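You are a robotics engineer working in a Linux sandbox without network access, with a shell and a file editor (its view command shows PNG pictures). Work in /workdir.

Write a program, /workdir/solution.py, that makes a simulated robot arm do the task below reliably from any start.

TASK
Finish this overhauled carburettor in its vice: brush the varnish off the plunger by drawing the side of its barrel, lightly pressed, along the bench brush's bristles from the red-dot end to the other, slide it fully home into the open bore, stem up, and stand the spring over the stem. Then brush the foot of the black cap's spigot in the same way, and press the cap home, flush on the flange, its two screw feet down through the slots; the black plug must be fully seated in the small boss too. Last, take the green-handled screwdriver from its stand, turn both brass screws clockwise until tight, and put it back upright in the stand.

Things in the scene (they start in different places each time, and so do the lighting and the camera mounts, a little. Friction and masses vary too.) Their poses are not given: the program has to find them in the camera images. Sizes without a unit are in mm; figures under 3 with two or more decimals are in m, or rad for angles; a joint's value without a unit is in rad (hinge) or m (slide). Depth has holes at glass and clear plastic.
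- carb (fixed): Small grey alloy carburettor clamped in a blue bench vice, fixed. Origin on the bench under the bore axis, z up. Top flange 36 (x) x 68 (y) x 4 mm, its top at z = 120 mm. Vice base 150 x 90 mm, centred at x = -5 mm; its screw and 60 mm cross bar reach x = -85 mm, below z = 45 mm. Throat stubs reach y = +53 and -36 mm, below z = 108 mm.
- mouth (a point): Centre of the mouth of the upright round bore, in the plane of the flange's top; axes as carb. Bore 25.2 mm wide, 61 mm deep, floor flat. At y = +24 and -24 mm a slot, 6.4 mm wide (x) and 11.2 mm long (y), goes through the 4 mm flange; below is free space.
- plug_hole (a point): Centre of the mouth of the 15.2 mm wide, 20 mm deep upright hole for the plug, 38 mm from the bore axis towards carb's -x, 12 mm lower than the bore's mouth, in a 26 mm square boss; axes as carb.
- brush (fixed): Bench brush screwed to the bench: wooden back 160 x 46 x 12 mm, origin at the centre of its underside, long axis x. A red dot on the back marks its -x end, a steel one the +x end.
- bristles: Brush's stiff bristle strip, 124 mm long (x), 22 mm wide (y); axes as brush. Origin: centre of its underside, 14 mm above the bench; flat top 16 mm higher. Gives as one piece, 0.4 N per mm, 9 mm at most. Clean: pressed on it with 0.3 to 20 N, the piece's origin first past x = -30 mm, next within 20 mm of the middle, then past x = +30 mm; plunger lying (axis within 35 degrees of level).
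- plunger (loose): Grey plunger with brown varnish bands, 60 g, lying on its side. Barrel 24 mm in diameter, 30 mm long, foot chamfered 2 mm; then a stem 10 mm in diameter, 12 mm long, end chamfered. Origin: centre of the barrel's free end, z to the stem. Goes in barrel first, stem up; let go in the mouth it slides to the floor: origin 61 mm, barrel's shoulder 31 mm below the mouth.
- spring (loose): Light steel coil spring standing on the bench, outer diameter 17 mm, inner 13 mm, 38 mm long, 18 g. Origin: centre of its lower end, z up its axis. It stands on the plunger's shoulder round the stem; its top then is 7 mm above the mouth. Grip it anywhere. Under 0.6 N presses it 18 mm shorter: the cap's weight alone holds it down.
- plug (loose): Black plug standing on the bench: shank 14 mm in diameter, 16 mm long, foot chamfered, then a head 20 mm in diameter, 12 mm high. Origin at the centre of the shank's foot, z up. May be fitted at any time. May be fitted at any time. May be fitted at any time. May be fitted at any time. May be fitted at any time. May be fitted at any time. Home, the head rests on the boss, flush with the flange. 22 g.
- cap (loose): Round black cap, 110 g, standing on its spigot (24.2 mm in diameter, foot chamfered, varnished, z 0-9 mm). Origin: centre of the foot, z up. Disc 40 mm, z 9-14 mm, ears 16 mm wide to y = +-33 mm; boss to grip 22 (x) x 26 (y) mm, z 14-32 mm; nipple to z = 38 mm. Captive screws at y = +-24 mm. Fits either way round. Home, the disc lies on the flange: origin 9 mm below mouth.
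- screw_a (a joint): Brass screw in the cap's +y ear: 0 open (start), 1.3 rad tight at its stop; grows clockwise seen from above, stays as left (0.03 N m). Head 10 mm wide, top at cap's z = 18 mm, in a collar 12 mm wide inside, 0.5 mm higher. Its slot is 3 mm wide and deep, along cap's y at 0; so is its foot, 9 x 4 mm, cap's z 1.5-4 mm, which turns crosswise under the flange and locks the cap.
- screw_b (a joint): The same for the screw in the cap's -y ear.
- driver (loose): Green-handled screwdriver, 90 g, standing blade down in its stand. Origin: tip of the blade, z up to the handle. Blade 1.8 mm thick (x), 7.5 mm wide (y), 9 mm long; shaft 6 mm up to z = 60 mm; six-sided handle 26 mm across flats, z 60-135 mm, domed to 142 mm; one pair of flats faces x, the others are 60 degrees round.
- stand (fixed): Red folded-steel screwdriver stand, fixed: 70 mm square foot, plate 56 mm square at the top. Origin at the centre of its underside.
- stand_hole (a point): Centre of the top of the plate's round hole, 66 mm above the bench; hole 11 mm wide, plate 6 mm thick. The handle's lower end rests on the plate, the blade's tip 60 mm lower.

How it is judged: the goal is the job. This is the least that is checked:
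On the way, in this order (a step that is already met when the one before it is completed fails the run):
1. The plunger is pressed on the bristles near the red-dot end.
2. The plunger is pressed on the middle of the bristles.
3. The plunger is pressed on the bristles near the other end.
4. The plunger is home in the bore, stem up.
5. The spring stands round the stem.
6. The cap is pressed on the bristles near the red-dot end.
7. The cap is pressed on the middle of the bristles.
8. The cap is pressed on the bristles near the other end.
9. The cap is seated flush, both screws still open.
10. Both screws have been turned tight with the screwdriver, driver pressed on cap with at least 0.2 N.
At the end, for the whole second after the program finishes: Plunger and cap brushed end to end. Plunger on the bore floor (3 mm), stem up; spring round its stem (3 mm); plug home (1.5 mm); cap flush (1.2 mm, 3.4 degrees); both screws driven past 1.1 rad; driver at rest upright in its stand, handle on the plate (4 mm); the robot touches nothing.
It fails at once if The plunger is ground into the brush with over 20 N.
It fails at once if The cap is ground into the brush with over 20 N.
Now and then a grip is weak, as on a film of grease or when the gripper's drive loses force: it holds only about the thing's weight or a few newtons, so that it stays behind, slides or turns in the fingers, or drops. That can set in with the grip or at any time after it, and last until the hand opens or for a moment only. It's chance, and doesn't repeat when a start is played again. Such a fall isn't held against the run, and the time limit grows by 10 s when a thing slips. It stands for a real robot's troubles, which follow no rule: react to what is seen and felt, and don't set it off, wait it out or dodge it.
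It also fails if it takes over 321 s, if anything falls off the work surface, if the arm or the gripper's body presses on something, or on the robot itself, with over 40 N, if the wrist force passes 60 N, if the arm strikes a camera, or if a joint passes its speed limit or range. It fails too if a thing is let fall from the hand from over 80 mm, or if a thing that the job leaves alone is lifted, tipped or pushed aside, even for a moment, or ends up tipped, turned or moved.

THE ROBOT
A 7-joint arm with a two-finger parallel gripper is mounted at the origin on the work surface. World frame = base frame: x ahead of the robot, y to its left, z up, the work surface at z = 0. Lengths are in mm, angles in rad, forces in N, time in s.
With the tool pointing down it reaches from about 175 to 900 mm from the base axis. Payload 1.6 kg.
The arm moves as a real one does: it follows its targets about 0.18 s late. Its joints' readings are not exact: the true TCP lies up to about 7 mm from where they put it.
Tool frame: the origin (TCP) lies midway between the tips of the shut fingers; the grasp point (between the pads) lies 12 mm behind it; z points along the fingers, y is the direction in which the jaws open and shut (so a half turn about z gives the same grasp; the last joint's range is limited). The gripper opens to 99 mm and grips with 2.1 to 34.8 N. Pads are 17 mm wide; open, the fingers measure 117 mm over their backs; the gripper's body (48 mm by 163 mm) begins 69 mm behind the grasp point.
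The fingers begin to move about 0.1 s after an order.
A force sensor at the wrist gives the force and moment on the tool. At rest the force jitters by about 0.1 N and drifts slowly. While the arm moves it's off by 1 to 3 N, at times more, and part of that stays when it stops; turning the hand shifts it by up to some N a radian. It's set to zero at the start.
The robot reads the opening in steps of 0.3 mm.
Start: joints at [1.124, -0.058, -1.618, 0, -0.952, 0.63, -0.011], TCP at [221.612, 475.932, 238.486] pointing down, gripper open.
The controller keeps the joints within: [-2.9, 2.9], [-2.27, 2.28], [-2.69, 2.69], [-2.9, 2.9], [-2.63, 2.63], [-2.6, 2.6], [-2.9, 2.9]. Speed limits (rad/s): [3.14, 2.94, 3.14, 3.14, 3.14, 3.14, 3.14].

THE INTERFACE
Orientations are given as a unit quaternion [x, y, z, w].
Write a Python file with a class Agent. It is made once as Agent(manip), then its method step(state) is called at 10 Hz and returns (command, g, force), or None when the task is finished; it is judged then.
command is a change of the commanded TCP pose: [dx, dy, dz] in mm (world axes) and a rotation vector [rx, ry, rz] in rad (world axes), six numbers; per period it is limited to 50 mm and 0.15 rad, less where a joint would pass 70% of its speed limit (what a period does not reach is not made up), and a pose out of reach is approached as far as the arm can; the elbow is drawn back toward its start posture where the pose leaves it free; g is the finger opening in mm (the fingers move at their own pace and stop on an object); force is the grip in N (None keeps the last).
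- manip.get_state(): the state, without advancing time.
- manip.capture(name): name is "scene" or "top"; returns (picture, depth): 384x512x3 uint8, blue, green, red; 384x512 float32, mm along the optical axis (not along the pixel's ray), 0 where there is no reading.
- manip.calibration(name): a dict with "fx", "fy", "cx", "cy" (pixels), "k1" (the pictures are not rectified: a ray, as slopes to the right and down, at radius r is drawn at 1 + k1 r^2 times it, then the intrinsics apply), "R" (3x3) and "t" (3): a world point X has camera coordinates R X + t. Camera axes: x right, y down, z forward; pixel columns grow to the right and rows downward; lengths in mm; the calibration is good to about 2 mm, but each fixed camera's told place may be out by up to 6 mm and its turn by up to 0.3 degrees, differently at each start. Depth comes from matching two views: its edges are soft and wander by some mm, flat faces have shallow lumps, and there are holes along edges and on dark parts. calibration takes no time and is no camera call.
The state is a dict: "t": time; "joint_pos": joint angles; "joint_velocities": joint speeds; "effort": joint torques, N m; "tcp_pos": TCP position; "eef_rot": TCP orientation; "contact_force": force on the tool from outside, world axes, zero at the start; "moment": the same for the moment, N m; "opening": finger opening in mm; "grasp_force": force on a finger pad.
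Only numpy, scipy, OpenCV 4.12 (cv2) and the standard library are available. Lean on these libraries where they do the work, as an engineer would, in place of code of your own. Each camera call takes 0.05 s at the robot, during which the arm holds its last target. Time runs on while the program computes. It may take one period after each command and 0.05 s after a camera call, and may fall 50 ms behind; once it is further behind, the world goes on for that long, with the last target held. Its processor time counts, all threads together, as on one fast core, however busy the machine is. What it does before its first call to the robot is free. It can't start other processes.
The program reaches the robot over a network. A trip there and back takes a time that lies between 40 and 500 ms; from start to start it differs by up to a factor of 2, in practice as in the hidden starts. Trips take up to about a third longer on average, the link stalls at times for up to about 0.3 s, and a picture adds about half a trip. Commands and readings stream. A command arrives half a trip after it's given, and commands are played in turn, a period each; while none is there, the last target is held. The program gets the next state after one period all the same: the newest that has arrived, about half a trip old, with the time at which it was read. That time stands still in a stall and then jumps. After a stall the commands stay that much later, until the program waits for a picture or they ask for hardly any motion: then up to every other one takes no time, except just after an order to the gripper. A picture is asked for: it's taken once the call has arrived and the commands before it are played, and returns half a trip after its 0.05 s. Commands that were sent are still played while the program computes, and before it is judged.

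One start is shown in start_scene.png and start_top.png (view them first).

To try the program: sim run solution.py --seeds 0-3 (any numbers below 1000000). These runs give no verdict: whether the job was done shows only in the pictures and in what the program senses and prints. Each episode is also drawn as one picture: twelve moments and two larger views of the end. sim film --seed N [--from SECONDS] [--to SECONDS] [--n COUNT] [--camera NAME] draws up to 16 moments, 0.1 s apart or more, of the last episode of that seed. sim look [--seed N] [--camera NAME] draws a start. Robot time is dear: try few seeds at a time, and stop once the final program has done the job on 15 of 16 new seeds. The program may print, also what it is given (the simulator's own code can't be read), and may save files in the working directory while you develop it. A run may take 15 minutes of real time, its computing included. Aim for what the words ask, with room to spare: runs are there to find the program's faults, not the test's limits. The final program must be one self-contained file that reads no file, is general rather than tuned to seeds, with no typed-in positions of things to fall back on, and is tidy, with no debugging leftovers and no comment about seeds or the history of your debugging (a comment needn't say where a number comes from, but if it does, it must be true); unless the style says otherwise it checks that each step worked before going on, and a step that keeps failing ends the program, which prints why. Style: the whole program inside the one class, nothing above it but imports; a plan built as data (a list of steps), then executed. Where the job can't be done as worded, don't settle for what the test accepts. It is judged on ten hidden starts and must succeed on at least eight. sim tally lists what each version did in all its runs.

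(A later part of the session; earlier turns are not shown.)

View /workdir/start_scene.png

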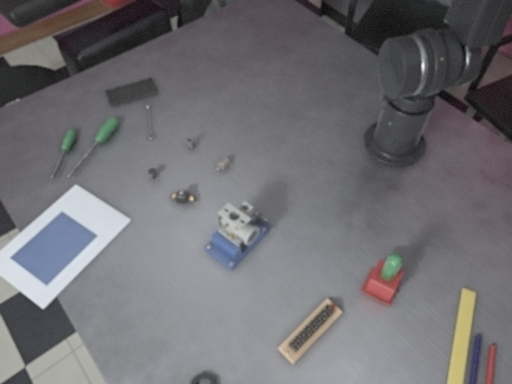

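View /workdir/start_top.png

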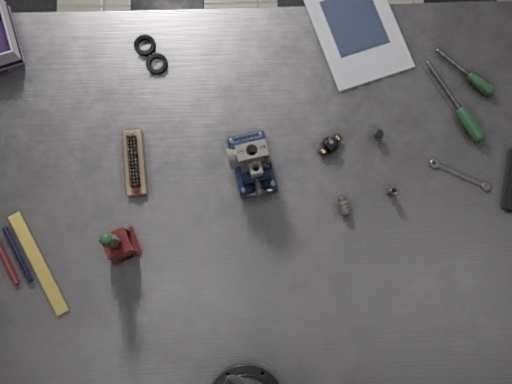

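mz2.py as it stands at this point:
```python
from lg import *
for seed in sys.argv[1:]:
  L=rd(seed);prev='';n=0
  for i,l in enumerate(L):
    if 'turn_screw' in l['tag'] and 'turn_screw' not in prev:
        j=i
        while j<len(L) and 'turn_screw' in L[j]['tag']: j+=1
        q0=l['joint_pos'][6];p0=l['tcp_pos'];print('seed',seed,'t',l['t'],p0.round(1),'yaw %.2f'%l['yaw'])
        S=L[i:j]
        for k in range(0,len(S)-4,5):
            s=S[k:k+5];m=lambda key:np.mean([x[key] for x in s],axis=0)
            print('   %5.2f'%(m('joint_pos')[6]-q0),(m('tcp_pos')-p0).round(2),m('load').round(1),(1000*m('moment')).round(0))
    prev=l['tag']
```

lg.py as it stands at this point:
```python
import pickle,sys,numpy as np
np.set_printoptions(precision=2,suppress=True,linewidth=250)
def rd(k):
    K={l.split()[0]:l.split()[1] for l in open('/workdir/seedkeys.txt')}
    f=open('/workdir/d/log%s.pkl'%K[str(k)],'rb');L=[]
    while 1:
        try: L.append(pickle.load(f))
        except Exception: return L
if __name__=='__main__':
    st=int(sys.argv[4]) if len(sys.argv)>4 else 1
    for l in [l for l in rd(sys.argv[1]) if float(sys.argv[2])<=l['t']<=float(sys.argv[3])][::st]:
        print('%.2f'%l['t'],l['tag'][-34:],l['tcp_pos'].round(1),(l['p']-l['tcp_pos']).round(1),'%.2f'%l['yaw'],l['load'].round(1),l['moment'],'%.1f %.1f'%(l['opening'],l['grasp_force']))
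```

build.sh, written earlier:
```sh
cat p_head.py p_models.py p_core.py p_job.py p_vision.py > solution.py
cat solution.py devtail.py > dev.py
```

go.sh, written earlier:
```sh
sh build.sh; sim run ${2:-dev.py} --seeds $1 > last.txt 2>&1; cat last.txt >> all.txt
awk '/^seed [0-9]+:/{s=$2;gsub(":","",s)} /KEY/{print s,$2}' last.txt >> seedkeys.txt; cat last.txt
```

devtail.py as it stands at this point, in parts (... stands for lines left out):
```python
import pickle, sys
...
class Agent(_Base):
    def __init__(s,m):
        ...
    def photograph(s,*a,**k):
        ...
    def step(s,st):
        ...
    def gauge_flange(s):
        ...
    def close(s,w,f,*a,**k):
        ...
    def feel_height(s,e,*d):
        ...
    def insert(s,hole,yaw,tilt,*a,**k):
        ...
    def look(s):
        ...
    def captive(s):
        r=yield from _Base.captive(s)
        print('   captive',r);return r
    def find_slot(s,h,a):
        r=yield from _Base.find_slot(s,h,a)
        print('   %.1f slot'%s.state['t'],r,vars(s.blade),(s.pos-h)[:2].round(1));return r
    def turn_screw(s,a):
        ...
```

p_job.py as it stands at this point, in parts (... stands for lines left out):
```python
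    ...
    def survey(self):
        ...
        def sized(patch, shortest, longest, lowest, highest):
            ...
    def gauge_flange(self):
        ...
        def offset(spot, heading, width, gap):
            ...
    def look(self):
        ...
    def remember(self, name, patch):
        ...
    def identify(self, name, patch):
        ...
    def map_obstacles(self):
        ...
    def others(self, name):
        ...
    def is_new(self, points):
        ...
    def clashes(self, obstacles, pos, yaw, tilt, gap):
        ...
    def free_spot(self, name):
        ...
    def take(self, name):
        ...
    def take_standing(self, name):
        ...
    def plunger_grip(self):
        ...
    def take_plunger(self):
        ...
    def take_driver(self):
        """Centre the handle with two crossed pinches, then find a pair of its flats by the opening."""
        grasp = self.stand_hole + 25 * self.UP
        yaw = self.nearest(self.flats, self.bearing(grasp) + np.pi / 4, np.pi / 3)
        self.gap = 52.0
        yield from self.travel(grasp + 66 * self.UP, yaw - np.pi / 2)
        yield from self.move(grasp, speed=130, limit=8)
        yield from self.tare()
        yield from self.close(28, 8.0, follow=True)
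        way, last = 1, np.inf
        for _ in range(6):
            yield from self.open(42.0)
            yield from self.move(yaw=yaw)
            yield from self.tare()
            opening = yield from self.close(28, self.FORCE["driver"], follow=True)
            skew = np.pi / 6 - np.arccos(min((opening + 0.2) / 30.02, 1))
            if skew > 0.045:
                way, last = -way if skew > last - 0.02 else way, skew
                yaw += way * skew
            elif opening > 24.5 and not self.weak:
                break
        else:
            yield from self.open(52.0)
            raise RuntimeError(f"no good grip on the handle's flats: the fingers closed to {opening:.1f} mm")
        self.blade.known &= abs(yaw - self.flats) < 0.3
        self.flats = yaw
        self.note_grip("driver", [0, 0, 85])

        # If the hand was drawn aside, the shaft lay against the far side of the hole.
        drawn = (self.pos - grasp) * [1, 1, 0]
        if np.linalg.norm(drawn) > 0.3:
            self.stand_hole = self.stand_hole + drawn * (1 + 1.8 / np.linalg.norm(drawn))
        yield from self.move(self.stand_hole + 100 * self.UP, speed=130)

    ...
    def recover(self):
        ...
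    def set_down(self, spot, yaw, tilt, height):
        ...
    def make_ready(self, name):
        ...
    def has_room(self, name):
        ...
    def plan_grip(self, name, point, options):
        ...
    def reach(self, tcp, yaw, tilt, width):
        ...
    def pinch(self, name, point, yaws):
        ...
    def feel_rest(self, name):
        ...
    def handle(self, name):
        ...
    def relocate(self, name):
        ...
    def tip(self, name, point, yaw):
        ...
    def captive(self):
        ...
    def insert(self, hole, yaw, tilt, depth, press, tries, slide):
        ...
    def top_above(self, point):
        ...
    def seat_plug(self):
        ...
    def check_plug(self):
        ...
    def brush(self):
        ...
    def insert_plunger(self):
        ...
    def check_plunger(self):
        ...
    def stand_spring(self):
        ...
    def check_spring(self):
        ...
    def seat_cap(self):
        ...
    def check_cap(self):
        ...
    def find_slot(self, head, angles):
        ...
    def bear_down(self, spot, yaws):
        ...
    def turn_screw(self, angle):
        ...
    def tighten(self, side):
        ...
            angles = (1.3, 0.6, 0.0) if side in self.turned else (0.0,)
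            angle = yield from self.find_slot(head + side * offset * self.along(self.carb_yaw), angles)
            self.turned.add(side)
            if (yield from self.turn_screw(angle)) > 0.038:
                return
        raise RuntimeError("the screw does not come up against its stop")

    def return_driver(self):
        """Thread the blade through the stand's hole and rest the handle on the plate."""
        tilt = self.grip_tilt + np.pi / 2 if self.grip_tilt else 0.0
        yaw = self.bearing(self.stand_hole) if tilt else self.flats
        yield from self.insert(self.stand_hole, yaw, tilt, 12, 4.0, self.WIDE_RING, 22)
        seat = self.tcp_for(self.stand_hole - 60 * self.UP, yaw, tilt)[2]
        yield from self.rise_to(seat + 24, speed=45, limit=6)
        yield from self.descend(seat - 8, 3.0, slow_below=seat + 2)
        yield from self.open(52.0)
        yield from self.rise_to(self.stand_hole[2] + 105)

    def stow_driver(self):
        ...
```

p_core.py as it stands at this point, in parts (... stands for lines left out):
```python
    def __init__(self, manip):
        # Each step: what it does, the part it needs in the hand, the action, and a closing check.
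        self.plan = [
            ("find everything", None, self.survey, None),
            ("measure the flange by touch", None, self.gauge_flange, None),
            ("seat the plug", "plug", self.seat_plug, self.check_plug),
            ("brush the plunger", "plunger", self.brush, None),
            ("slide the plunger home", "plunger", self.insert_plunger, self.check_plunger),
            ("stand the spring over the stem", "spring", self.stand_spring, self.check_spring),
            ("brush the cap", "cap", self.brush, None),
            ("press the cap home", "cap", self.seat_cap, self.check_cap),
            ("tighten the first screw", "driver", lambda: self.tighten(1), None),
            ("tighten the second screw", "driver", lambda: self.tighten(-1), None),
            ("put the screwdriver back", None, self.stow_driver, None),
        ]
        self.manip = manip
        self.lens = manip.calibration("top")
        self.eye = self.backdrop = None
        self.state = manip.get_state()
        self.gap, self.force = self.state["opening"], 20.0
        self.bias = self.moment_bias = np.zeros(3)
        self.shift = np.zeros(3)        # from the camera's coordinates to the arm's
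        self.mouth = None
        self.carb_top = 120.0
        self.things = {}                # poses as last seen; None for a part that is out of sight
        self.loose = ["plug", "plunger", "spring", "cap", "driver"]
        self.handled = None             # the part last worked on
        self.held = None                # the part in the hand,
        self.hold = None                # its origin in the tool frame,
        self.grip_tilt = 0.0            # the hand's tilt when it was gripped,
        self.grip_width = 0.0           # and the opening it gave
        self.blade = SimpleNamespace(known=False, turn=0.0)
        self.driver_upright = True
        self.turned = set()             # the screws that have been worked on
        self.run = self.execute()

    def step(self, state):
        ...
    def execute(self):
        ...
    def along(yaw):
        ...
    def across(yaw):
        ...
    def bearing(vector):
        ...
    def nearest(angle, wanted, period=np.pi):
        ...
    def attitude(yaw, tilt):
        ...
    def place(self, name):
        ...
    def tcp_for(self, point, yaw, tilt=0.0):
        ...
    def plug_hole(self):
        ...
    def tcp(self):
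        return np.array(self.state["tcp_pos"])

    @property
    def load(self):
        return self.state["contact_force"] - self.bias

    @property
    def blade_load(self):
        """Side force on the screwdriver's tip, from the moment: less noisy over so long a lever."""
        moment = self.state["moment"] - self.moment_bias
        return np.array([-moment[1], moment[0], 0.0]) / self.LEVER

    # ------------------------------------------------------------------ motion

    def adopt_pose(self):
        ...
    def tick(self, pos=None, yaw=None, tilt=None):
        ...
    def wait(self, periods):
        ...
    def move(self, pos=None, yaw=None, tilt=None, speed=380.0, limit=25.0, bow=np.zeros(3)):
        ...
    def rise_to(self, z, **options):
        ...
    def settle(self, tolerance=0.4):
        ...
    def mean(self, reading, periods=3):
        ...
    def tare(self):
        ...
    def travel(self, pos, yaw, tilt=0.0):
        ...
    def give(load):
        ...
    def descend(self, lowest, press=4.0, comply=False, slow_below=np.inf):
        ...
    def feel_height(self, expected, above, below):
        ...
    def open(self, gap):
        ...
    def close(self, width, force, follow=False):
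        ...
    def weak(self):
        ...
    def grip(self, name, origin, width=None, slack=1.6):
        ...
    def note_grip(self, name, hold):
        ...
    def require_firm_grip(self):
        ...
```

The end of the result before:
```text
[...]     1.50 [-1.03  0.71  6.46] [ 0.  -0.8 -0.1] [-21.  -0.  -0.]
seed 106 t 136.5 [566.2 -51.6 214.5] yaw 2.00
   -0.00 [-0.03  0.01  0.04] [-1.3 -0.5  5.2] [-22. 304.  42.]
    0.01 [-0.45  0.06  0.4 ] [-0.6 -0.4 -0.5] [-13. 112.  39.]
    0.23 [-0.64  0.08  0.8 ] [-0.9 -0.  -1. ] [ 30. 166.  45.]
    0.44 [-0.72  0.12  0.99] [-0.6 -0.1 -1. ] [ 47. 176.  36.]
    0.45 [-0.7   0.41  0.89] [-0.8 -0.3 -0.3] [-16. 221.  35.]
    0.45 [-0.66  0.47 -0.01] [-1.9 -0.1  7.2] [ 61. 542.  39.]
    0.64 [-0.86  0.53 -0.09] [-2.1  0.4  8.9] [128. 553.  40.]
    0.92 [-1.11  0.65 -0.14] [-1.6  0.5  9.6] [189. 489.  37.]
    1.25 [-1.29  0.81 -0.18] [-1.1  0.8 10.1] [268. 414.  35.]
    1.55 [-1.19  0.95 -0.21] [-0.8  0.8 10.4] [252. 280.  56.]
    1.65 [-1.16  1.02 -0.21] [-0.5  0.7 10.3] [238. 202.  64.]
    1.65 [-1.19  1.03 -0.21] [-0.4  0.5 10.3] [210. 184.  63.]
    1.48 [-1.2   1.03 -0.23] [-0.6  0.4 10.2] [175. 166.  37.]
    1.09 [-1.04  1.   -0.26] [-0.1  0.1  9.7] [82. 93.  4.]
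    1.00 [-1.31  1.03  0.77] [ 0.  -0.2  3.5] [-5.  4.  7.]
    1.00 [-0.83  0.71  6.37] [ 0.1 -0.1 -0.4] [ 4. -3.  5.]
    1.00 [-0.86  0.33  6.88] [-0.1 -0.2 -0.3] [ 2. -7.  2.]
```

```bash
cd /workdir && python3 - <<'E'
s=open('p_job.py').read()
a=s.index('    def find_slot('); b=s.index('    def return_driver(self):')
s=s[:a]+'''    def gauge_blade(self):
        """Touch the flange's end with the blade, at two yaws half a turn apart.

        The difference shows how far the blade stands off the hand's axis between the pads; the
        mean shows where the flange lies for a tool this long.
        """
        out, found = -self.across(self.carb_yaw), []
        edge = self.mouth + 34 * out - 3 * self.UP
        for yaw in (self.carb_yaw - np.pi / 2, self.carb_yaw + np.pi / 2):
            start = self.tcp_for(edge + 6.5 * out, yaw)
            if not found:
                yield from self.travel(start + 14 * self.UP, yaw)
            yield from self.move(start, yaw, speed=40, limit=6)
            yield from self.tare()
            self.require_firm_grip()
            while self.blade_load @ out < 0.3:
                if (start - self.pos) @ out > 7.5:
                    raise RuntimeError("the blade does not meet the flange")
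                yield from self.tick(self.pos - 0.18 * out)
            found.append((self.tip_point - edge) @ out + self.blade_load @ out / 4)     # the contact gives a little
            yield from self.tick(self.pos + 1.5 * out)
            yield from self.move(start)
        self.hold[0] += (found[0] - found[1]) / 2
        self.blade.stand_off = np.mean(found)
        yield from self.rise_to(start[2] + 18)

    def find_slot(self, side, angles):
        """Peck at a screw's head until the blade drops into the slot; returns the angle at which it did.

        The handle's six flats leave three ways the blade may lie in the hand; each is tried.
        """
        blade = self.blade
        turns = [0] if blade.known else [0, -np.pi / 3, np.pi / 3]
        pecks = [(blade.turn + turn, offset, angle) for offsets in ((0,), (0.9, -0.9), (1.8, -1.8))
                 for turn in turns for angle in angles for offset in offsets]
        for count, (turn, offset, angle) in enumerate(pecks):
            half_width = 3.75 * abs(np.cos(turn)) + 0.9 * abs(np.sin(turn))
            head = self.mouth + (24 * side + half_width - blade.stand_off) * self.across(self.carb_yaw) + 9 * self.UP
            slot = self.carb_yaw + np.pi / 2 - angle
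            yaw = self.nearest(slot + turn, self.bearing(head) + 0.9 - angle / 2)
            spot = self.tcp_for(head + offset * self.across(slot), yaw)
            if np.linalg.norm(spot[:2] - self.pos[:2]) > 25:
                yield from self.travel(spot + 3 * self.UP, yaw)
            else:
                yield from self.rise_to(max(spot[2] + 3, self.pos[2]))
                yield from self.wait(2)
                yield from self.move(np.r_[spot[:2], self.pos[2]], yaw)
            yield from self.settle() if count else self.tare()
            self.require_firm_grip()
            yield from self.descend(spot[2] - 5.5, slow_below=spot[2] + 3)
            depth = spot[2] - self.tcp[2]
            if not -1.8 < depth < 4.5:
                raise RuntimeError("the screwdriver has slid in the fingers")
            if depth > 2.0:
                blade.known, blade.turn = True, turn
                return angle
        blade.known = False
        raise RuntimeError("the blade does not find the slot")

    def turn_screw(self, angle):
        """Turn the screw under the blade from an angle to its stop; returns the torque it bears there.

        The hand gives way across the slot, and is held as by a spring along it, where the blade
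        would cam out. It presses hard enough to keep the cap from turning with the screw.
        """
        start, rest, level, torques = self.yaw, self.tip_point, self.tcp[2], []
        full = 2.15 - angle     # the blade leads the screw by about 0.5 rad, and by more at the stop
        turning = np.pad(np.linspace(0, full, int(full / 0.06)), (7, 12), "edge")
        for turn in np.r_[turning, np.pad(np.linspace(full, full - 0.65, 8), (0, 3), "edge")]:
            along = self.along(self.carb_yaw + np.pi / 2 - np.clip(angle + turn - 0.5, min(angle, 1.3), 1.3))
            astray = ((rest - self.tip_point) @ along) * along
            rest = self.tip_point + astray
            pos = self.tcp_for(self.pos + self.turn.apply(self.hold), start - turn)
            pos += 0.07 * self.blade_load + 0.1 * astray
            pos[2] = max(pos[2] + 0.015 * (self.load[2] - 13), level - 2.5)
            yield from self.tick(pos, start - turn)
            torques.append(self.state["moment"][2])
        yield from self.rise_to(level + 6.5, speed=25)
        yield from self.wait(4)
        idle = yield from self.mean("moment", 6)
        return np.mean(torques[len(turning) - 6:len(turning) + 2]) - idle[2]

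    def tighten(self, side):
        """Turn a screw home, and prove it: the blade must enter its slot afresh at the closed angle.

        The screw must also have borne more than its running friction of 0.03 N m, or else have
        been turned once more from there.
        """
        if self.blade.stand_off is None:
            yield from self.gauge_blade()
        firm = False
        for _ in range(5):
            angle = yield from self.find_slot(side, (self.SHUT, 1.0, 0.5, 0.0) if side in self.turned else (0.0,))
            if angle == self.SHUT and firm:
                yield from self.rise_to(self.pos[2] + 7, speed=25)
                return
            self.turned.add(side)
            firm = (yield from self.turn_screw(angle)) > 0.038 or angle == self.SHUT
        raise RuntimeError("the screw does not come up against its stop")

'''+s[b:]
s=s.replace('''        self.flats = yaw
''','''        self.flats, self.blade.stand_off = yaw, None
''')
open('p_job.py','w').write(s)
s=open('p_core.py').read()
s=s.replace("SimpleNamespace(known=False, turn=0.0)","SimpleNamespace(known=False, turn=0.0, stand_off=None)")
s=s.replace('''    @property
    def blade_load''','''    @property
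    def tip_point(self):
        return self.tcp + Rotation.from_quat(self.state["eef_rot"]).apply(self.hold)

    @property
    def blade_load''')
s=s.replace("lambda: self.tighten(1), None),\n            (\"tighten the second screw\", \"driver\", lambda: self.tighten(-1)","lambda: self.tighten(-1), None),\n            (\"tighten the second screw\", \"driver\", lambda: self.tighten(1)")
open('p_core.py','w').write(s)
s=open('p_head.py').read()
s=s.replace('''    WIDTH = {''','''    SHUT = 1.5                  # a blade at this angle enters the slot only if the screw is nearly home
    WIDTH = {''')
open('p_head.py','w').write(s)
s=open('devtail.py').read()
s=s.replace(",(s.pos-h)[:2].round(1))",",(s.tip_point-s.mouth-24*h*s.across(s.carb_yaw)).round(1))")
s=s.replace("VERB=1","""    def gauge_blade(s):
        yield from _Base.gauge_blade(s)
        print('   %.1f blade'%s.state['t'],s.hold.round(2),round(s.blade.stand_off,2))
VERB=1""")
open('devtail.py','w').write(s)
E
grep -n "tighten(" p_core.py; python3 -c "
from scipy.spatial.transform import Rotation as R;import numpy as np
print(R.from_euler('ZY',[0,np.pi]).apply([1,0,0]))"; grep -n "carb_yaw =" p_job.py; grep -n "yaw" p_vision.py
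```

```text
12:            ("tighten the first screw", "driver", lambda: self.tighten(-1), None),
13:            ("tighten the second screw", "driver", lambda: self.tighten(1), None),
[-1.0000000e+00  0.0000000e+00 -1.2246468e-16]
99:        self.carb_yaw = carb.yaw + second @ self.along(yaw) / 46
75:    def fit(self, name, rest, spot, yaws, floor=0.0):
123:        start = min((np.r_[spot, yaw * radius] for yaw in yaws), key=lambda x: misfit(x)[0])
129:        return SimpleNamespace(name=name, rest=rest, spot=best[:2], yaw=best[2] / radius, origin=origin,
```

```bash
cd /workdir && python3 - <<'E'
s=open('p_job.py').read()
s=s.replace("0.9 - angle / 2)","0.9 - angle)")
s=s.replace('''        for yaw in (self.carb_yaw - np.pi / 2, self.carb_yaw + np.pi / 2):
''','''        for quarter in (-np.pi / 2, np.pi / 2):
            yaw = self.nearest(self.carb_yaw + quarter, self.bearing(edge), 2 * np.pi)
''')
open('p_job.py','w').write(s)
E
cat > exptail.py <<'E'

_B2=Agent
class Agent(_B2):
    TRIES=1
    def __init__(s,m):
        _B2.__init__(s,m)
        p=s.plan
        s.plan[:]=[p[0],p[1],p[7],p[8],p[9]]
E
sh build.sh;cat dev.py exptail.py > exp.py; sh go.sh 105-106 exp.py | grep -v close; python3 mz2.py 106 105;python3 lg.py 106 64 78 1 | grep gauge_blade | cut -c1-150
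```

```text
seed 105: ran (80.81 s, 0.2 s of it while the program computed)
  peaks (forces smoothed over 0.04 s; joint_speed as a share of its limit): {'wrist_N': 8.59, 'joint_speed': 0.54}
  printed:
    KEY 32931
      0.6 s  done: find everything
       7.2 height err 3.38
       shift [-1.7  1.1  3.4] dyaw 0.40 mouth [543.8  63.2 123.4] standyaw 14
     19.3 s  done: measure the flange by touch
       37.8 insert [ 0.5  0.  -8.8] [-1.3 -0.3  8.8]
       42.7 height err -0.16
     42.7 s  done: press the cap home
       73.3 blade [-0.77  0.   85.  ] 3.34
     79.4 s  could not tighten the first screw: the screwdriver has slid in the fingers
    Giving up: could not tighten the first screw in 1 tries.
seed 106: ran (119.57 s, 0.19 s of it while the program computed)
  peaks (forces smoothed over 0.04 s; joint_speed as a share of its limit): {'wrist_N': 20.24, 'joint_speed': 0.56}
  printed:
    KEY 56206
      0.6 s  done: find everything
       7.7 height err 3.40
       shift [3.6 7.7 3.4] dyaw -0.03 mouth [566.8 -27.5 123.4] standyaw 63
     20.2 s  done: measure the flange by touch
       40.9 insert [ 0.4 -0.1 -9. ] [-1.9 -0.2  9.3]
       46.1 height err -0.21
     46.1 s  done: press the cap home
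       78.2 blade [-0.72  0.   85.  ] 2.29
       89.2 slot 0.0 {'known': True, 'turn': 1.0471975511965976, 'stand_off': np.float64(2.289802756133346)} [0.1 0.3 6.1]
       torque 0.053 [-1.47 -0.32]
       100.4 slot 1.5 {'known': True, 'turn': 1.0471975511965976, 'stand_off': np.float64(2.289802756133346)} [0.1 0.4 6.1]
    100.9 s  done: tighten the first screw
       106.0 slot 0.0 {'known': True, 'turn': 1.0471975511965976, 'stand_off': np.float64(2.289802756133346)} [0.1 0.3 6.1]
       torque 0.056 [-1.61  0.87]
       117.7 slot 1.5 {'known': True, 'turn': 1.0471975511965976, 'stand_off': np.float64(2.289802756133346)} [0.2 0.5 6. ]
    118.2 s  done: tighten the second screw
seed 105 drawn, picture: /workdir/pics/film_55_105.png
seed 106 drawn, picture: /workdir/pics/film_55_106.png
2 run
seed 106 t 89.1833 [565.8 -50.8 214.5] yaw -0.55
    0.00 [ 0.01 -0.   -0.  ] [-0.4 -0.5  6.7] [-99. 221.  -2.]
   -0.00 [ 0.03 -0.02 -0.12] [-0.5 -0.6  8.7] [-120.  264.   -9.]
    0.11 [ 0.16 -0.01 -0.18] [-0.2 -0.2  9.5] [-29. 184.   4.]
    0.41 [ 0.3   0.03 -0.21] [-0.2 -0.1 10.4] [ 22. 195.  17.]
    0.73 [ 0.35  0.12 -0.24] [-0.2 -0.1 11.1] [ 45. 196.  33.]
    1.05 [ 0.5   0.26 -0.26] [-0.3 -0.2 11.5] [ 25. 198.  36.]
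    1.36 [ 0.68  0.3  -0.27] [-0.3 -0.  11.7] [ 24. 174.  27.]
    1.68 [ 0.89  0.28 -0.28] [-0.2 -0.4 12. ] [-14. 149.  36.]
    1.99 [ 1.15  0.24 -0.28] [-0.2 -0.9 11.8] [-142.   80.   45.]
    2.15 [ 1.36  0.22 -0.28] [ 0.2 -0.8 11.8] [-174.  -14.   50.]
    2.15 [ 1.3   0.22 -0.28] [ 0.3 -0.8 12. ] [-167.  -41.   57.]
    2.11 [ 1.2   0.13 -0.29] [ 0.3 -0.2 12.2] [ -2. -29.  45.]
    1.79 [ 0.99  0.22 -0.33] [ 0.1  0.1 12.3] [95. 38. 16.]
    1.51 [ 0.7   0.26 -0.22] [ 0.4 -0.3 10. ] [-11. -65.  -5.]
    1.50 [-1.77  0.21  3.55] [ 0.3 -0.5  0. ] [-24. -12.   0.]
    1.50 [-1.75 -0.16  6.27] [ 0.3 -0.6 -0. ] [-16.  -2.   2.]
seed 106 t 105.9917 [566.8  -2.8 214.5] yaw -0.55
    0.00 [ 0.01 -0.01 -0.02] [-1.  -0.4  6.5] [-90. 219.  -5.]
   -0.00 [ 0.03 -0.03 -0.16] [-1.2 -0.4  8.7] [-99. 266.  -1.]
    0.10 [ 0.12 -0.03 -0.21] [-0.8 -0.1  9.4] [-29. 187.   2.]
    0.41 [ 0.28 -0.01 -0.25] [-0.8  0.  10.3] [ 27. 174.   9.]
    0.72 [ 0.35  0.15 -0.27] [-0.6 -0.  10.9] [ -4. 188.  32.]
    1.04 [ 0.36  0.29 -0.3 ] [-1.1 -0.1 11.7] [ 23. 224.  28.]
    1.36 [ 0.41  0.39 -0.31] [-1.1  0.2 11.7] [ 64. 230.  38.]
    1.67 [ 0.51  0.46 -0.32] [-1.2  0.2 12.1] [ 84. 225.  37.]
    1.99 [ 0.71  0.48 -0.32] [-1.  -0.1 11.9] [ 42. 167.  46.]
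    2.15 [ 0.89  0.47 -0.32] [-0.8 -0.3 12.1] [-44.  83.  56.]
    2.15 [ 0.83  0.47 -0.33] [-0.7 -0.3 12.2] [-51.  55.  60.]
    2.11 [ 0.76  0.47 -0.32] [-0.7 -0.1 12. ] [-21.  46.  47.]
    1.75 [ 0.54  0.55 -0.36] [-0.8  0.2 11.7] [120.  98.   4.]
    1.51 [ 0.4   0.69 -0.3 ] [-0.3 -0.5 10.6] [-52. -10.  -4.]
    1.50 [-1.76  0.74  3.17] [-0.3 -0.3  0.2] [-12. -33.  -1.]
    1.50 [-1.89  0.82  6.26] [-0.3 -0.3 -0.3] [-16.  -5.   6.]
64.03 auge_blade/gauge_blade/travel/move [425.4 158.  259.3] [ 41.5 -65.7   0.1] -0.09 [ 0.6 -0.3 -0.3] [ 0.02 -0.    0.01] 26.4 34.0
64.18 auge_blade/gauge_blade/travel/move [438.8 136.3 259.3] [ 36.9 -58.2   0.1] -0.22 [ 0.1  0.2 -1.6] [-0.   -0.01 -0.01] 26.4 34.0
64.29 auge_blade/gauge_blade/travel/move [448.3 121.  259.3] [ 36.2 -57.1   0.1] -0.36 [ 0.8 -0.3 -1.2] [ 0.01 -0.02 -0.  ] 26.4 34.0
64.39 auge_blade/gauge_blade/travel/move [457.1 106.7 259.3] [ 36.  -56.8   0.1] -0.49 [-0.4  0.6 -0.8] [ 0.01 -0.01  0.  ] 26.4 34.0
64.49 auge_blade/gauge_blade/travel/move [465.9  92.4 259.3] [ 35.6 -56.1   0.1] -0.62 [ 0.7 -0.9  0.1] [ 0.   -0.01  0.01] 26.4 34.0
64.59 auge_blade/gauge_blade/travel/move [474.7  78.1 259.3] [ 35.  -55.    0.1] -0.74 [ 1.1  0.3 -0.7] [ 0.   -0.02  0.01] 26.4 34.0
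64.69 auge_blade/gauge_blade/travel/move [483.4  64.  259.3] [ 34.1 -53.5   0.1] -0.86 [ 1.5 -1.7 -0.8] [ 0.   -0.02 -0.01] 26.4 34.0
64.78 auge_blade/gauge_blade/travel/move [491.2  51.2 259.3] [ 33.7 -52.8   0.1] -0.97 [ 0.1 -0.3 -0.9] [-0.01 -0.01 -0.01] 26.4 34.0
64.88 auge_blade/gauge_blade/travel/move [499.6  37.6 259.2] [ 32.3 -50.6   0.2] -1.08 [ 1.   0.1 -1. ] [-0.01 -0.01 -0.  ] 26.4 34.0
64.99 auge_blade/gauge_blade/travel/move [508.4  23.3 259.2] [ 30.  -46.8   0.2] -1.18 [ 0.5 -0.4 -0.5] [-0.01 -0.02 -0.02] 26.4 34.0
65.09 auge_blade/gauge_blade/travel/move [516.2  10.7 259.2] [ 28.2 -43.8   0.2] -1.27 [ 0.9 -0.4 -1. ] [-0.01 -0.02  0.01] 26.4 34.0
65.19 auge_blade/gauge_blade/travel/move [523.6  -1.4 259.1] [ 26.2 -40.4   0.3] -1.35 [ 1.1 -0.5 -2.2] [-0.02 -0.02 -0.  ] 26.4 34.0
65.29 auge_blade/gauge_blade/travel/move [530.6 -12.8 259.1] [ 23.9 -36.7   0.3] -1.42 [ 0.8 -0.7 -1.1] [-0.01 -0.02 -0.  ] 26.4 34.0
65.38 auge_blade/gauge_blade/travel/move [536.6 -22.5 259.1] [ 21.9 -33.4   0.3] -1.48 [ 0.5 -0.1 -1.8] [-0.01 -0.01 -0.  ] 26.4 34.0
65.49 auge_blade/gauge_blade/travel/move [543. -33. 259.] [ 18.6 -28.    0.4] -1.53 [ 0.8 -0.3 -1.3] [-0.03 -0.01  0.01] 26.4 34.0
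65.59 auge_blade/gauge_blade/travel/move [548.4 -41.7 259. ] [ 15.6 -23.2   0.4] -1.56 [-0.1 -0.5 -1. ] [-0.02 -0.02  0.  ] 26.4 34.0
65.69 auge_blade/gauge_blade/travel/move [553.  -49.3 258.9] [ 12.4 -17.9   0.5] -1.59 [ 0.7 -0.5 -1.4] [-0.01 -0.01 -0.01] 26.4 34.0
65.79 auge_blade/gauge_blade/travel/move [557.  -55.8 258.9] [  9.  -12.3   0.5] -1.59 [ 0.7 -0.9 -1.1] [-0.01 -0.01  0.  ] 26.4 34.0
65.89 auge_blade/gauge_blade/travel/move [560.2 -60.9 258.9] [ 5.8 -7.1 -3.6] -1.59 [ 0.8 -0.1 -1.5] [ 0.   -0.02  0.01] 26.4 34.0
65.99 auge_blade/gauge_blade/travel/move [562.6 -64.8 258.8] [  3.4  -3.2 -13.5] -1.59 [ 0.5 -0.9 -0.9] [-0.03 -0.01 -0.  ] 26.4 34.0
66.09 auge_blade/gauge_blade/travel/move [564.3 -67.  258.9] [  1.7  -1.1 -25.5] -1.59 [ 0.4 -0.6 -1.3] [-0.03 -0.02 -0.02] 26.4 34.0
66.18 auge_blade/gauge_blade/travel/move [565.1 -67.7 258.4] [  0.8  -0.3 -34.9] -1.59 [ 0.3 -0.6 -0.9] [-0.01  0.02 -0.01] 26.4 34.0
66.29 auge_blade/gauge_blade/travel/move [566.3 -68.  254.3] [ -0.4  -0.  -35. ] -1.59 [ 0.6 -0.5 -0.3] [-0.01 -0.02 -0.  ] 26.4 34.0
66.39 ghten/gauge_blade/gauge_blade/move [566.1 -67.9 245. ] [ -0.1  -0.1 -26.6] -1.59 [ 0.1 -0.2 -1. ] [-0.02 -0.   -0.01] 26.4 34.0
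66.49 ghten/gauge_blade/gauge_blade/move [565.4 -67.8 233.5] [  0.6  -0.2 -17.7] -1.59 [ 0.5 -0.7 -1. ] [-0.02 -0.01  0.  ] 26.4 34.0
66.59 ghten/gauge_blade/gauge_blade/move [564.9 -67.8 224.3] [  1.   -0.2 -12. ] -1.59 [ 0.3 -0.5 -1.3] [-0.01 -0.    0.  ] 26.4 34.0
66.68 ghten/gauge_blade/gauge_blade/move [565.1 -67.9 220.1] [  0.9  -0.1 -11.1] -1.59 [ 0.6 -0.5 -1.2] [-0.01 -0.01  0.  ] 26.4 34.0
66.79 ghten/gauge_blade/gauge_blade/move [565.9 -68.  218.3] [  0.1  -0.  -11.9] -1.59 [ 0.2 -0.6 -0.7] [-0.02 -0.03 -0.  ] 26.4 34.0
66.89 ghten/gauge_blade/gauge_blade/move [566.2 -68.1 216.2] [ -0.2   0.  -10.8] -1.59 [ 0.5 -0.8 -0.6] [-0.02 -0.02 -0.01] 26.4 34.0
66.98 auge_blade/gauge_blade/tare/settle [566.  -68.  213.1] [-0.1  0.  -7.7] -1.59 [ 0.  -0.6 -0.9] [-0.01 -0.   -0.  ] 26.4 34.0
67.09 auge_blade/gauge_blade/tare/settle [565.8 -68.  209.2] [ 0.2 -0.  -3.9] -1.59 [ 0.6 -0.7 -1.1] [-0.  0.  0.] 26.4 34.0
67.18 auge_blade/gauge_blade/tare/settle [565.6 -68.  206.9] [ 0.3 -0.  -1.5] -1.59 [ 0.6 -0.6 -1.2] [-0.01 -0.   -0.  ] 26.4 34.0
67.29 ghten/gauge_blade/gauge_blade/tare [565.7 -68.  205.6] [ 0.3 -0.  -0.2] -1.59 [ 0.3 -0.5 -1.3] [-0.01 -0.    0.01] 26.4 34.0
67.39 ghten/gauge_blade/gauge_blade/tare [565.8 -68.  205.5] [ 0.1  0.  -0.1] -1.59 [ 0.2 -0.5 -1. ] [-0.01 -0.01 -0.01] 26.4 34.0
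67.49 ghten/gauge_blade/gauge_blade/tare [565.9 -68.  205.5] [ 0.1  0.  -0.1] -1.59 [ 0.3 -0.4 -0.9] [ 0.01 -0.01 -0.  ] 26.4 34.0
67.58 tighten/gauge_blade/gauge_blade [565.8 -68.  205.4] [ 0.1  0.2 -0. ] -1.59 [-0.   0.  -0.1] [-0.01 -0.   -0.01] 26.4 34.0
67.69 tighten/gauge_blade/gauge_blade [565.8 -68.  205.4] [0.1 0.4 0. ] -1.59 [ 0.1  0.1 -0. ] [-0.02 -0.01 -0.01] 26.4 34.0
67.79 tighten/gauge_blade/gauge_blade [565.8 -68.  205.3] [0.2 0.5 0.1] -1.59 [-0.  -0.1 -0.1] [-0.02 -0.   -0.01] 26.4 34.0
67.89 tighten/gauge_blade/gauge_blade [565.8 -68.  205.3] [0.2 0.7 0.1] -1.59 [-0.1 -0.  -0.1] [-0.   -0.01  0.01] 26.4 34.0
67.99 tighten/gauge_blade/gauge_blade [565.8 -68.  205.3] [0.2 0.9 0.1] -1.59 [ 0.1 -0.2  0.1] [-0.01 -0.   -0.01] 26.4 34.0
68.08 tighten/gauge_blade/gauge_blade [565.8 -68.  205.3] [0.2 1.1 0.1] -1.59 [ 0.1  0.1 -0.1] [ 0.01 -0.01 -0.  ] 26.4 34.0
68.19 tighten/gauge_blade/gauge_blade [565.7 -68.  205.2] [0.2 1.3 0.1] -1.59 [-0.1 -0.2 -0. ] [-0.01 -0.01 -0.01] 26.4 34.0
68.29 tighten/gauge_blade/gauge_blade [565.8 -67.8 205.2] [0.2 1.2 0.2] -1.59 [ 0.2 -0.1 -0.1] [-0.01  0.    0.  ] 26.4 34.0
68.39 tighten/gauge_blade/gauge_blade [565.8 -67.4 205.2] [0.2 1.  0.2] -1.59 [-0.1 -0.  -0.1] [-0.01 -0.   -0.01] 26.4 34.0
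68.49 tighten/gauge_blade/gauge_blade [565.8 -67.1 205.2] [0.2 0.9 0.2] -1.59 [-0.1 -0.2  0. ] [-0.01 -0.01 -0.01] 26.4 34.0
68.59 tighten/gauge_blade/gauge_blade [565.8 -66.8 205.2] [0.2 0.8 0.2] -1.59 [-0.  -0.2  0.2] [-0.02 -0.01 -0.  ] 26.4 34.0
68.69 tighten/gauge_blade/gauge_blade [565.8 -66.6 205.1] [0.1 0.8 0.3] -1.59 [ 0.3 -0.1  0.2] [-0.01  0.    0.01] 26.4 34.0
68.79 tighten/gauge_blade/gauge_blade [565.9 -66.4 205.2] [0.1 0.7 0.2] -1.59 [-0.  -0.1 -0.1] [-0.01 -0.    0.  ] 26.4 34.0
68.89 tighten/gauge_blade/gauge_blade [565.9 -66.2 205.2] [0.1 0.7 0.2] -1.59 [-0.1 -0.2  0.1] [-0.01 -0.01  0.  ] 26.4 34.0
68.99 tighten/gauge_blade/gauge_blade [565.9 -66.1 205.3] [0.1 0.7 0.1] -1.59 [ 0.1 -0.1  0. ] [ 0.   -0.01 -0.01] 26.4 34.0
69.09 tighten/gauge_blade/gauge_blade [565.9 -65.9 205.3] [0.1 0.7 0.1] -1.59 [-0.2 -0.4  0.2] [-0.01  0.01  0.  ] 26.4 34.0
69.19 tighten/gauge_blade/gauge_blade [565.9 -65.7 205.3] [0.1 0.7 0.1] -1.59 [ 0.  -0.3  0.2] [-0.02 -0.01 -0.  ] 26.4 34.0
69.29 tighten/gauge_blade/gauge_blade [565.9 -65.5 205.3] [0.1 0.7 0.1] -1.59 [-0.1 -0.3  0.1] [-0.01 -0.01 -0.01] 26.4 34.0
69.39 tighten/gauge_blade/gauge_blade [566.  -65.3 205.3] [0.1 0.7 0.1] -1.59 [-0.1 -0.3  0.1] [-0.01 -0.01 -0.01] 26.4 34.0
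69.49 tighten/gauge_blade/gauge_blade [566.  -65.2 205.3] [0.1 0.7 0.1] -1.59 [ 0.1 -0.3 -0. ] [-0.01 -0.01 -0.  ] 26.4 34.0
69.59 tighten/gauge_blade/gauge_blade [565.9 -65.  205.3] [0.1 0.7 0.1] -1.59 [-0.2 -0.3 -0. ] [-0.01 -0.01 -0.01] 26.4 34.0
69.69 tighten/gauge_blade/gauge_blade [565.9 -64.8 205.3] [0.2 0.7 0.1] -1.59 [ 0.  -0.2  0. ] [-0.01 -0.01 -0.  ] 26.4 34.0
69.79 tighten/gauge_blade/gauge_blade [565.9 -64.6 205.3] [0.2 0.7 0.1] -1.59 [-0.1 -0.1  0. ] [-0.02  0.   -0.  ] 26.4 34.0
69.89 tighten/gauge_blade/gauge_blade [565.9 -64.4 205.3] [0.2 0.7 0.1] -1.59 [-0.1 -0.4  0.1] [-0.02 -0.01 -0.01] 26.4 34.0
69.99 tighten/gauge_blade/gauge_blade [565.9 -64.2 205.3] [0.2 0.7 0.1] -1.59 [ 0.  -0.2  0.2] [-0.01 -0.01 -0.01] 26.4 34.0
70.09 tighten/gauge_blade/gauge_blade [565.9 -64.1 205.3] [0.2 0.7 0.1] -1.59 [ 0.2 -0.3  0.1] [-0.01 -0.01 -0.01] 26.4 34.0
70.19 tighten/gauge_blade/gauge_blade [565.9 -63.9 205.3] [0.2 0.7 0.1] -1.59 [ 0.2 -0.4 -0. ] [-0.02 -0.    0.  ] 26.4 34.0
70.29 tighten/gauge_blade/gauge_blade [565.9 -63.7 205.3] [0.2 0.7 0.1] -1.59 [ 0.1 -0.4 -0. ] [-0.02 -0.02  0.  ] 26.4 34.0
70.39 tighten/gauge_blade/gauge_blade [565.9 -63.5 205.3] [0.2 0.7 0.1] -1.59 [ 0.  -0.1  0. ] [-0.01 -0.01  0.01] 26.4 34.0
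70.49 tighten/gauge_blade/gauge_blade [565.9 -63.4 205.3] [0.2 0.7 0.1] -1.59 [ 0.1 -0.3 -0.1] [-0.02 -0.    0.  ] 26.4 34.0
70.59 tighten/gauge_blade/gauge_blade [565.9 -63.2 205.3] [0.2 0.7 0.1] -1.59 [-0.  -0.5  0.1] [-0.06 -0.01 -0.01] 26.4 34.0
70.69 tighten/gauge_blade/gauge_blade [565.9 -63.  205.3] [ 0.1 -0.9  0.1] -1.59 [ 0.1 -0.8  0.1] [-0.12 -0.    0.01] 26.4 34.0
70.79 ghten/gauge_blade/gauge_blade/move [565.9 -62.9 205.3] [ 0.1 -3.1  0.1] -1.59 [ 0.  -0.7  0.1] [-0.17 -0.02  0.  ] 26.4 34.0
70.89 ghten/gauge_blade/gauge_blade/move [565.9 -62.7 205.3] [-0.  -5.3  0.1] -1.59 [ 0.2 -0.8  0.1] [-0.2  -0.02 -0.  ] 26.4 34.0
70.99 ghten/gauge_blade/gauge_blade/move [565.9 -62.7 205.3] [-0.  -5.3  0.1] -1.59 [ 0.1 -0.8  0.1] [-0.18 -0.02 -0.  ] 26.4 34.0
71.09 ghten/gauge_blade/gauge_blade/move [565.9 -63.5 205.3] [ 0.1 -4.5  0.1] -1.56 [ 0.  -0.1  0.1] [-0.01 -0.01 -0.  ] 26.4 34.0
71.19 ghten/gauge_blade/gauge_blade/move [565.6 -65.4 205.3] [ 0.3 -2.6  0.1] -1.53 [ 0.2 -0.4  0.1] [-0.02 -0.01  0.01] 26.4 34.0
71.28 ghten/gauge_blade/gauge_blade/move [565.5 -67.  205.2] [ 0.4 -1.   0.2] -1.48 [-0.1 -0.2  0.3] [-0.02 -0.   -0.01] 26.4 34.0
71.38 ghten/gauge_blade/gauge_blade/move [565.6 -67.7 205.2] [ 0.4 -0.3  0.2] -1.42 [-0.2  0.1  0. ] [-0.01 -0.01 -0.01] 26.4 34.0
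71.49 ghten/gauge_blade/gauge_blade/move [565.6 -67.9 205.2] [ 0.3 -0.2  0.2] -1.35 [0.  0.1 0.1] [-0.02 -0.    0.02] 26.4 34.0
71.58 ghten/gauge_blade/gauge_blade/move [565.6 -67.9 205.2] [ 0.3 -0.1  0.2] -1.27 [ 0.2 -0.2 -0.1] [-0.01 -0.   -0.01] 26.4 34.0
71.69 ghten/gauge_blade/gauge_blade/move [565.6 -67.9 205.2] [ 0.3 -0.1  0.2] -1.18 [ 0.3  0.1 -0.2] [-0.   -0.01 -0.  ] 26.4 34.0
71.78 ghten/gauge_blade/gauge_blade/move [565.6 -67.9 205.2] [ 0.3 -0.1  0.2] -1.08 [ 0.2 -0.3  0.1] [-0.01 -0.01 -0.01] 26.4 34.0
71.88 ghten/gauge_blade/gauge_blade/move [565.6 -67.9 205.2] [ 0.3 -0.1  0.2] -0.97 [0.1 0.4 0. ] [-0.01 -0.01 -0.01] 26.4 34.0
71.99 ghten/gauge_blade/gauge_blade/move [565.6 -67.9 205.2] [ 0.3 -0.1  0.2] -0.86 [ 0.1 -0.2  0.6] [-0.01  0.01  0.  ] 26.4 34.0
72.09 ghten/gauge_blade/gauge_blade/move [565.6 -67.9 205.2] [ 0.3 -0.1  0.2] -0.74 [0.3 0.2 0.4] [-0.01 -0.02  0.01] 26.4 34.0
72.18 ghten/gauge_blade/gauge_blade/move [565.7 -67.9 205.2] [ 0.3 -0.1  0.2] -0.61 [-0.3 -0.3  0.3] [-0.01 -0.01 -0.01] 26.4 34.0
72.29 ghten/gauge_blade/gauge_blade/move [565.6 -67.9 205.2] [ 0.3 -0.1  0.2] -0.49 [ 0.1 -0.1  0.9] [-0.01 -0.01 -0.  ] 26.4 34.0
72.39 ghten/gauge_blade/gauge_blade/move [565.7 -67.9 205.2] [ 0.3 -0.1  0.2] -0.36 [0.6 0.2 0.4] [-0.02 -0.02  0.01] 26.4 34.0
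72.48 ghten/gauge_blade/gauge_blade/move [565.7 -67.9 205.2] [ 0.3 -0.1  0.2] -0.22 [-0.1  0.1  0.1] [-0.01 -0.02 -0.01] 26.4 34.0
72.59 ghten/gauge_blade/gauge_blade/move [565.7 -67.9 205.2] [ 0.3 -0.1  0.2] -0.09 [-0.2  0.1  0.3] [-0.01 -0.02 -0.02] 26.4 34.0
72.69 ghten/gauge_blade/gauge_blade/move [565.7 -67.9 205.2] [ 0.3 -0.1  0.2] 0.05 [-0.1  0.1  1. ] [-0.02 -0.02 -0.01] 26.4 34.0
72.78 ghten/gauge_blade/gauge_blade/move [565.7 -67.9 205.2] [ 0.3 -0.1  0.2] 0.18 [ 0.   0.  -0.1] [ 0.   -0.02 -0.  ] 26.4 34.0
72.89 ghten/gauge_blade/gauge_blade/move [565.7 -67.9 205.2] [ 0.3 -0.1  0.2] 0.31 [-0.3  0.1 -0.1] [-0.01  0.   -0.  ] 26.4 34.0
72.99 ghten/gauge_blade/gauge_blade/move [565.7 -67.9 205.2] [ 0.3 -0.1  0.2] 0.44 [-0.1  0.9 -0.2] [-0.   -0.01 -0.01] 26.4 34.0
73.09 ghten/gauge_blade/gauge_blade/move [565.7 -67.9 205.2] [ 0.3 -0.1  0.2] 0.57 [-0.2  1.2 -0.3] [-0.   -0.01 -0.  ] 26.4 34.0
73.19 ghten/gauge_blade/gauge_blade/move [565.7 -67.9 205.2] [ 0.3 -0.1  0.2] 0.69 [0.1 0.6 0.7] [-0.02 -0.01 -0.  ] 26.4 34.0
73.29 ghten/gauge_blade/gauge_blade/move [565.7 -67.9 205.2] [ 0.3 -0.1  0.2] 0.81 [0.3 0.5 1.2] [-0.   -0.01 -0.01] 26.4 34.0
73.39 ghten/gauge_blade/gauge_blade/move [565.7 -67.9 205.2] [ 0.3 -0.1  0.2] 0.93 [-0.2  0.6  0.5] [ 0. -0. -0.] 26.4 34.0
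73.49 ghten/gauge_blade/gauge_blade/move [565.7 -67.9 205.2] [ 0.3 -0.1  0.2] 1.03 [0.3 0.3 0.5] [ 0.01 -0.01 -0.01] 26.4 34.0
73.59 ghten/gauge_blade/gauge_blade/move [565.7 -67.9 205.2] [ 0.3 -0.1  0.2] 1.13 [0.4 0.3 0.3] [0. 0. 0.] 26.4 34.0
73.69 ghten/gauge_blade/gauge_blade/move [565.7 -67.9 205.2] [ 0.3 -0.1  0.2] 1.22 [-0.6  0.6  0.1] [-0.   -0.01  0.  ] 26.4 34.0
73.79 ghten/gauge_blade/gauge_blade/move [565.7 -67.9 205.2] [ 0.3 -0.1  0.2] 1.30 [-0.6  0.9 -0.4] [ 0.02 -0.01  0.  ] 26.4 34.0
73.88 ghten/gauge_blade/gauge_blade/move [565.7 -67.9 205.2] [ 0.3 -0.1  0.2] 1.37 [-0.1  0.6  0.5] [ 0.01 -0.01  0.01] 26.4 34.0
73.99 ghten/gauge_blade/gauge_blade/move [565.7 -67.9 205.2] [ 0.3 -0.1  0.2] 1.43 [-0.3  1.2  0.6] [0.01 0.01 0.01] 26.4 34.0
74.09 ghten/gauge_blade/gauge_blade/move [565.7 -67.9 205.2] [ 0.3 -0.1  0.2] 1.48 [-0.1  0.8 -0.2] [ 0.02 -0.01 -0.  ] 26.4 34.0
74.19 ghten/gauge_blade/gauge_blade/move [565.7 -67.9 205.2] [ 0.3 -0.1  0.2] 1.52 [-0.4  0.4  0.4] [ 0.01 -0.01  0.02] 26.4 34.0
74.29 ghten/gauge_blade/gauge_blade/move [565.7 -67.9 205.2] [ 0.3 -0.1  0.2] 1.54 [-0.2  0.3  0.7] [ 0.03  0.01 -0.  ] 26.4 34.0
74.39 ghten/gauge_blade/gauge_blade/move [565.7 -67.9 205.2] [ 0.3 -0.1  0.2] 1.55 [0.2 0.3 0.4] [ 0. -0.  0.] 26.4 34.0
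74.48 auge_blade/gauge_blade/tare/settle [565.7 -67.9 205.2] [ 0.3 -0.1  0.2] 1.55 [-0.2  0.3  0.3] [0.02 0.01 0.01] 26.4 34.0
74.59 auge_blade/gauge_blade/tare/settle [565.7 -67.9 205.2] [ 0.3 -0.1  0.2] 1.55 [-0.4  0.5  0.1] [0.01 0.   0.01] 26.4 34.0
74.69 auge_blade/gauge_blade/tare/settle [565.7 -67.9 205.2] [ 0.3 -0.1  0.2] 1.55 [-0.3  0.5  0. ] [0.   0.01 0.02] 26.4 34.0
74.79 ghten/gauge_blade/gauge_blade/tare [565.7 -68.  205.2] [0.3 0.  0.2] 1.55 [-0.2  0.4 -0.1] [ 0.01 -0.    0.01] 26.4 34.0
74.89 ghten/gauge_blade/gauge_blade/tare [565.6 -68.1 205.3] [0.3 0.1 0.1] 1.55 [-0.2  0.5  0.2] [0.01 0.   0.01] 26.4 34.0
74.99 ghten/gauge_blade/gauge_blade/tare [565.6 -68.2 205.2] [0.3 0.2 0.2] 1.55 [-0.5  0.5 -0. ] [ 0.01 -0.    0.  ] 26.4 34.0
75.09 tighten/gauge_blade/gauge_blade [565.6 -68.2 205.3] [0.3 0.4 0.1] 1.55 [-0.   0.  -0.1] [0.02 0.01 0.01] 26.4 34.0
75.19 tighten/gauge_blade/gauge_blade [565.8 -68.2 205.4] [0.2 0.5 0. ] 1.55 [-0.1  0.  -0. ] [ 0. -0.  0.] 26.4 34.0
75.29 tighten/gauge_blade/gauge_blade [565.8 -68.1 205.4] [ 0.2  0.6 -0. ] 1.55 [ 0.1 -0.   0.1] [-0. -0. -0.] 26.4 34.0
75.39 tighten/gauge_blade/gauge_blade [565.8 -68.  205.4] [0.2 0.7 0. ] 1.55 [0.  0.  0.2] [-0.01  0.    0.  ] 26.4 34.0
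75.49 tighten/gauge_blade/gauge_blade [565.8 -67.8 205.3] [0.2 0.7 0.1] 1.55 [-0.   0.1  0.1] [ 0.01 -0.02  0.01] 26.4 34.0
75.59 tighten/gauge_blade/gauge_blade [565.8 -67.7 205.3] [0.2 0.7 0.1] 1.55 [-0.1  0.1  0.1] [ 0.   -0.01  0.  ] 26.4 34.0
75.69 tighten/gauge_blade/gauge_blade [565.8 -67.5 205.3] [0.2 0.7 0.1] 1.55 [-0.  -0.   0.2] [0.01 0.01 0.03] 26.4 34.0
75.79 tighten/gauge_blade/gauge_blade [565.8 -67.3 205.3] [0.2 0.7 0.1] 1.55 [-0.  0.  0.] [0.01 0.01 0.  ] 26.4 34.0
75.89 tighten/gauge_blade/gauge_blade [565.8 -67.1 205.3] [0.2 0.7 0.1] 1.55 [0.1 0.1 0.2] [0.02 0.01 0.01] 26.4 34.0
75.99 tighten/gauge_blade/gauge_blade [565.8 -67.  205.3] [0.2 0.7 0.1] 1.55 [-0.1 -0.1  0.1] [0.01 0.01 0.  ] 26.4 34.0
76.09 tighten/gauge_blade/gauge_blade [565.8 -66.8 205.3] [0.2 0.7 0.1] 1.55 [ 0.  -0.1  0. ] [0.01 0.01 0.01] 26.4 34.0
76.19 tighten/gauge_blade/gauge_blade [565.8 -66.6 205.3] [0.2 0.7 0.1] 1.55 [ 0.  -0.2  0.1] [-0.    0.    0.01] 26.4 34.0
76.29 tighten/gauge_blade/gauge_blade [565.8 -66.4 205.3] [0.2 0.7 0.1] 1.55 [-0.  -0.2  0.1] [-0.   -0.01 -0.  ] 26.4 34.0
76.38 tighten/gauge_blade/gauge_blade [565.8 -66.2 205.3] [0.2 0.7 0.1] 1.55 [ 0.2 -0.1  0. ] [ 0.   -0.01  0.01] 26.4 34.0
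76.49 tighten/gauge_blade/gauge_blade [565.9 -66.1 205.3] [0.1 0.7 0.1] 1.55 [ 0.2 -0.1  0.1] [ 0.02  0.   -0.  ] 26.4 34.0
76.59 tighten/gauge_blade/gauge_blade [565.9 -65.9 205.3] [0.1 0.7 0.1] 1.55 [ 0.2 -0.2  0.1] [ 0.01 -0.01  0.  ] 26.4 34.0
76.69 tighten/gauge_blade/gauge_blade [565.9 -65.7 205.3] [0.1 0.7 0.1] 1.55 [ 0.1 -0.3  0.1] [ 0.01  0.   -0.  ] 26.4 34.0
76.79 tighten/gauge_blade/gauge_blade [565.9 -65.5 205.3] [0.1 0.7 0.1] 1.55 [-0.  -0.3  0.3] [ 0.01 -0.    0.  ] 26.4 34.0
76.89 tighten/gauge_blade/gauge_blade [565.9 -65.3 205.3] [0.1 0.7 0.1] 1.55 [ 0.  -0.2  0.1] [ 0.01 -0.01  0.01] 26.4 34.0
76.99 tighten/gauge_blade/gauge_blade [565.9 -65.2 205.3] [0.1 0.7 0.1] 1.55 [-0.1 -0.2  0.2] [0.01 0.01 0.  ] 26.4 34.0
77.09 tighten/gauge_blade/gauge_blade [565.9 -65.  205.3] [0.1 0.7 0.1] 1.55 [ 0.1 -0.2  0.2] [0.   0.01 0.01] 26.4 34.0
77.19 tighten/gauge_blade/gauge_blade [565.9 -64.8 205.3] [0.1 0.7 0.1] 1.55 [ 0.2 -0.3  0.1] [0.01 0.01 0.01] 26.4 34.0
77.28 tighten/gauge_blade/gauge_blade [565.9 -64.7 205.3] [0.1 0.8 0.1] 1.55 [-0.1 -0.3  0. ] [-0.02 -0.    0.01] 26.4 34.0
77.38 tighten/gauge_blade/gauge_blade [565.9 -64.5 205.3] [0.1 0.8 0.1] 1.55 [ 0.1 -0.4  0.1] [-0.05 -0.    0.01] 26.4 34.0
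77.49 tighten/gauge_blade/gauge_blade [566.  -64.4 205.3] [ 0.  -0.8  0.1] 1.55 [ 0.1 -0.6  0.2] [-0.1  -0.02  0.  ] 26.4 34.0
77.59 ghten/gauge_blade/gauge_blade/move [566.  -64.2 205.3] [-0.  -2.4  0.1] 1.55 [ 0.1 -0.8  0.2] [-0.13 -0.01 -0.  ] 26.4 34.0
77.69 ghten/gauge_blade/gauge_blade/move [566.  -64.1 205.3] [-0.1 -4.   0.1] 1.55 [ 0.1 -0.8  0.1] [-0.17 -0.02  0.01] 26.4 34.0
77.79 uge_blade/gauge_blade/rise_to/move [566.  -64.  205.3] [-0.1 -4.   2.9] 1.55 [ 0.1 -0.9  0.1] [-0.16 -0.03  0.01] 26.4 34.0
77.89 uge_blade/gauge_blade/rise_to/move [565.9 -64.7 205.3] [ 0.  -3.3  9. ] 1.55 [-0.2 -0.2  0.1] [ 0.01 -0.02  0.01] 26.4 34.0
77.99 uge_blade/gauge_blade/rise_to/move [565.8 -66.1 205.3] [ 0.2 -1.9 15.2] 1.55 [-0.  -0.2  0. ] [ 0.01 -0.02  0.  ] 26.4 34.0
```

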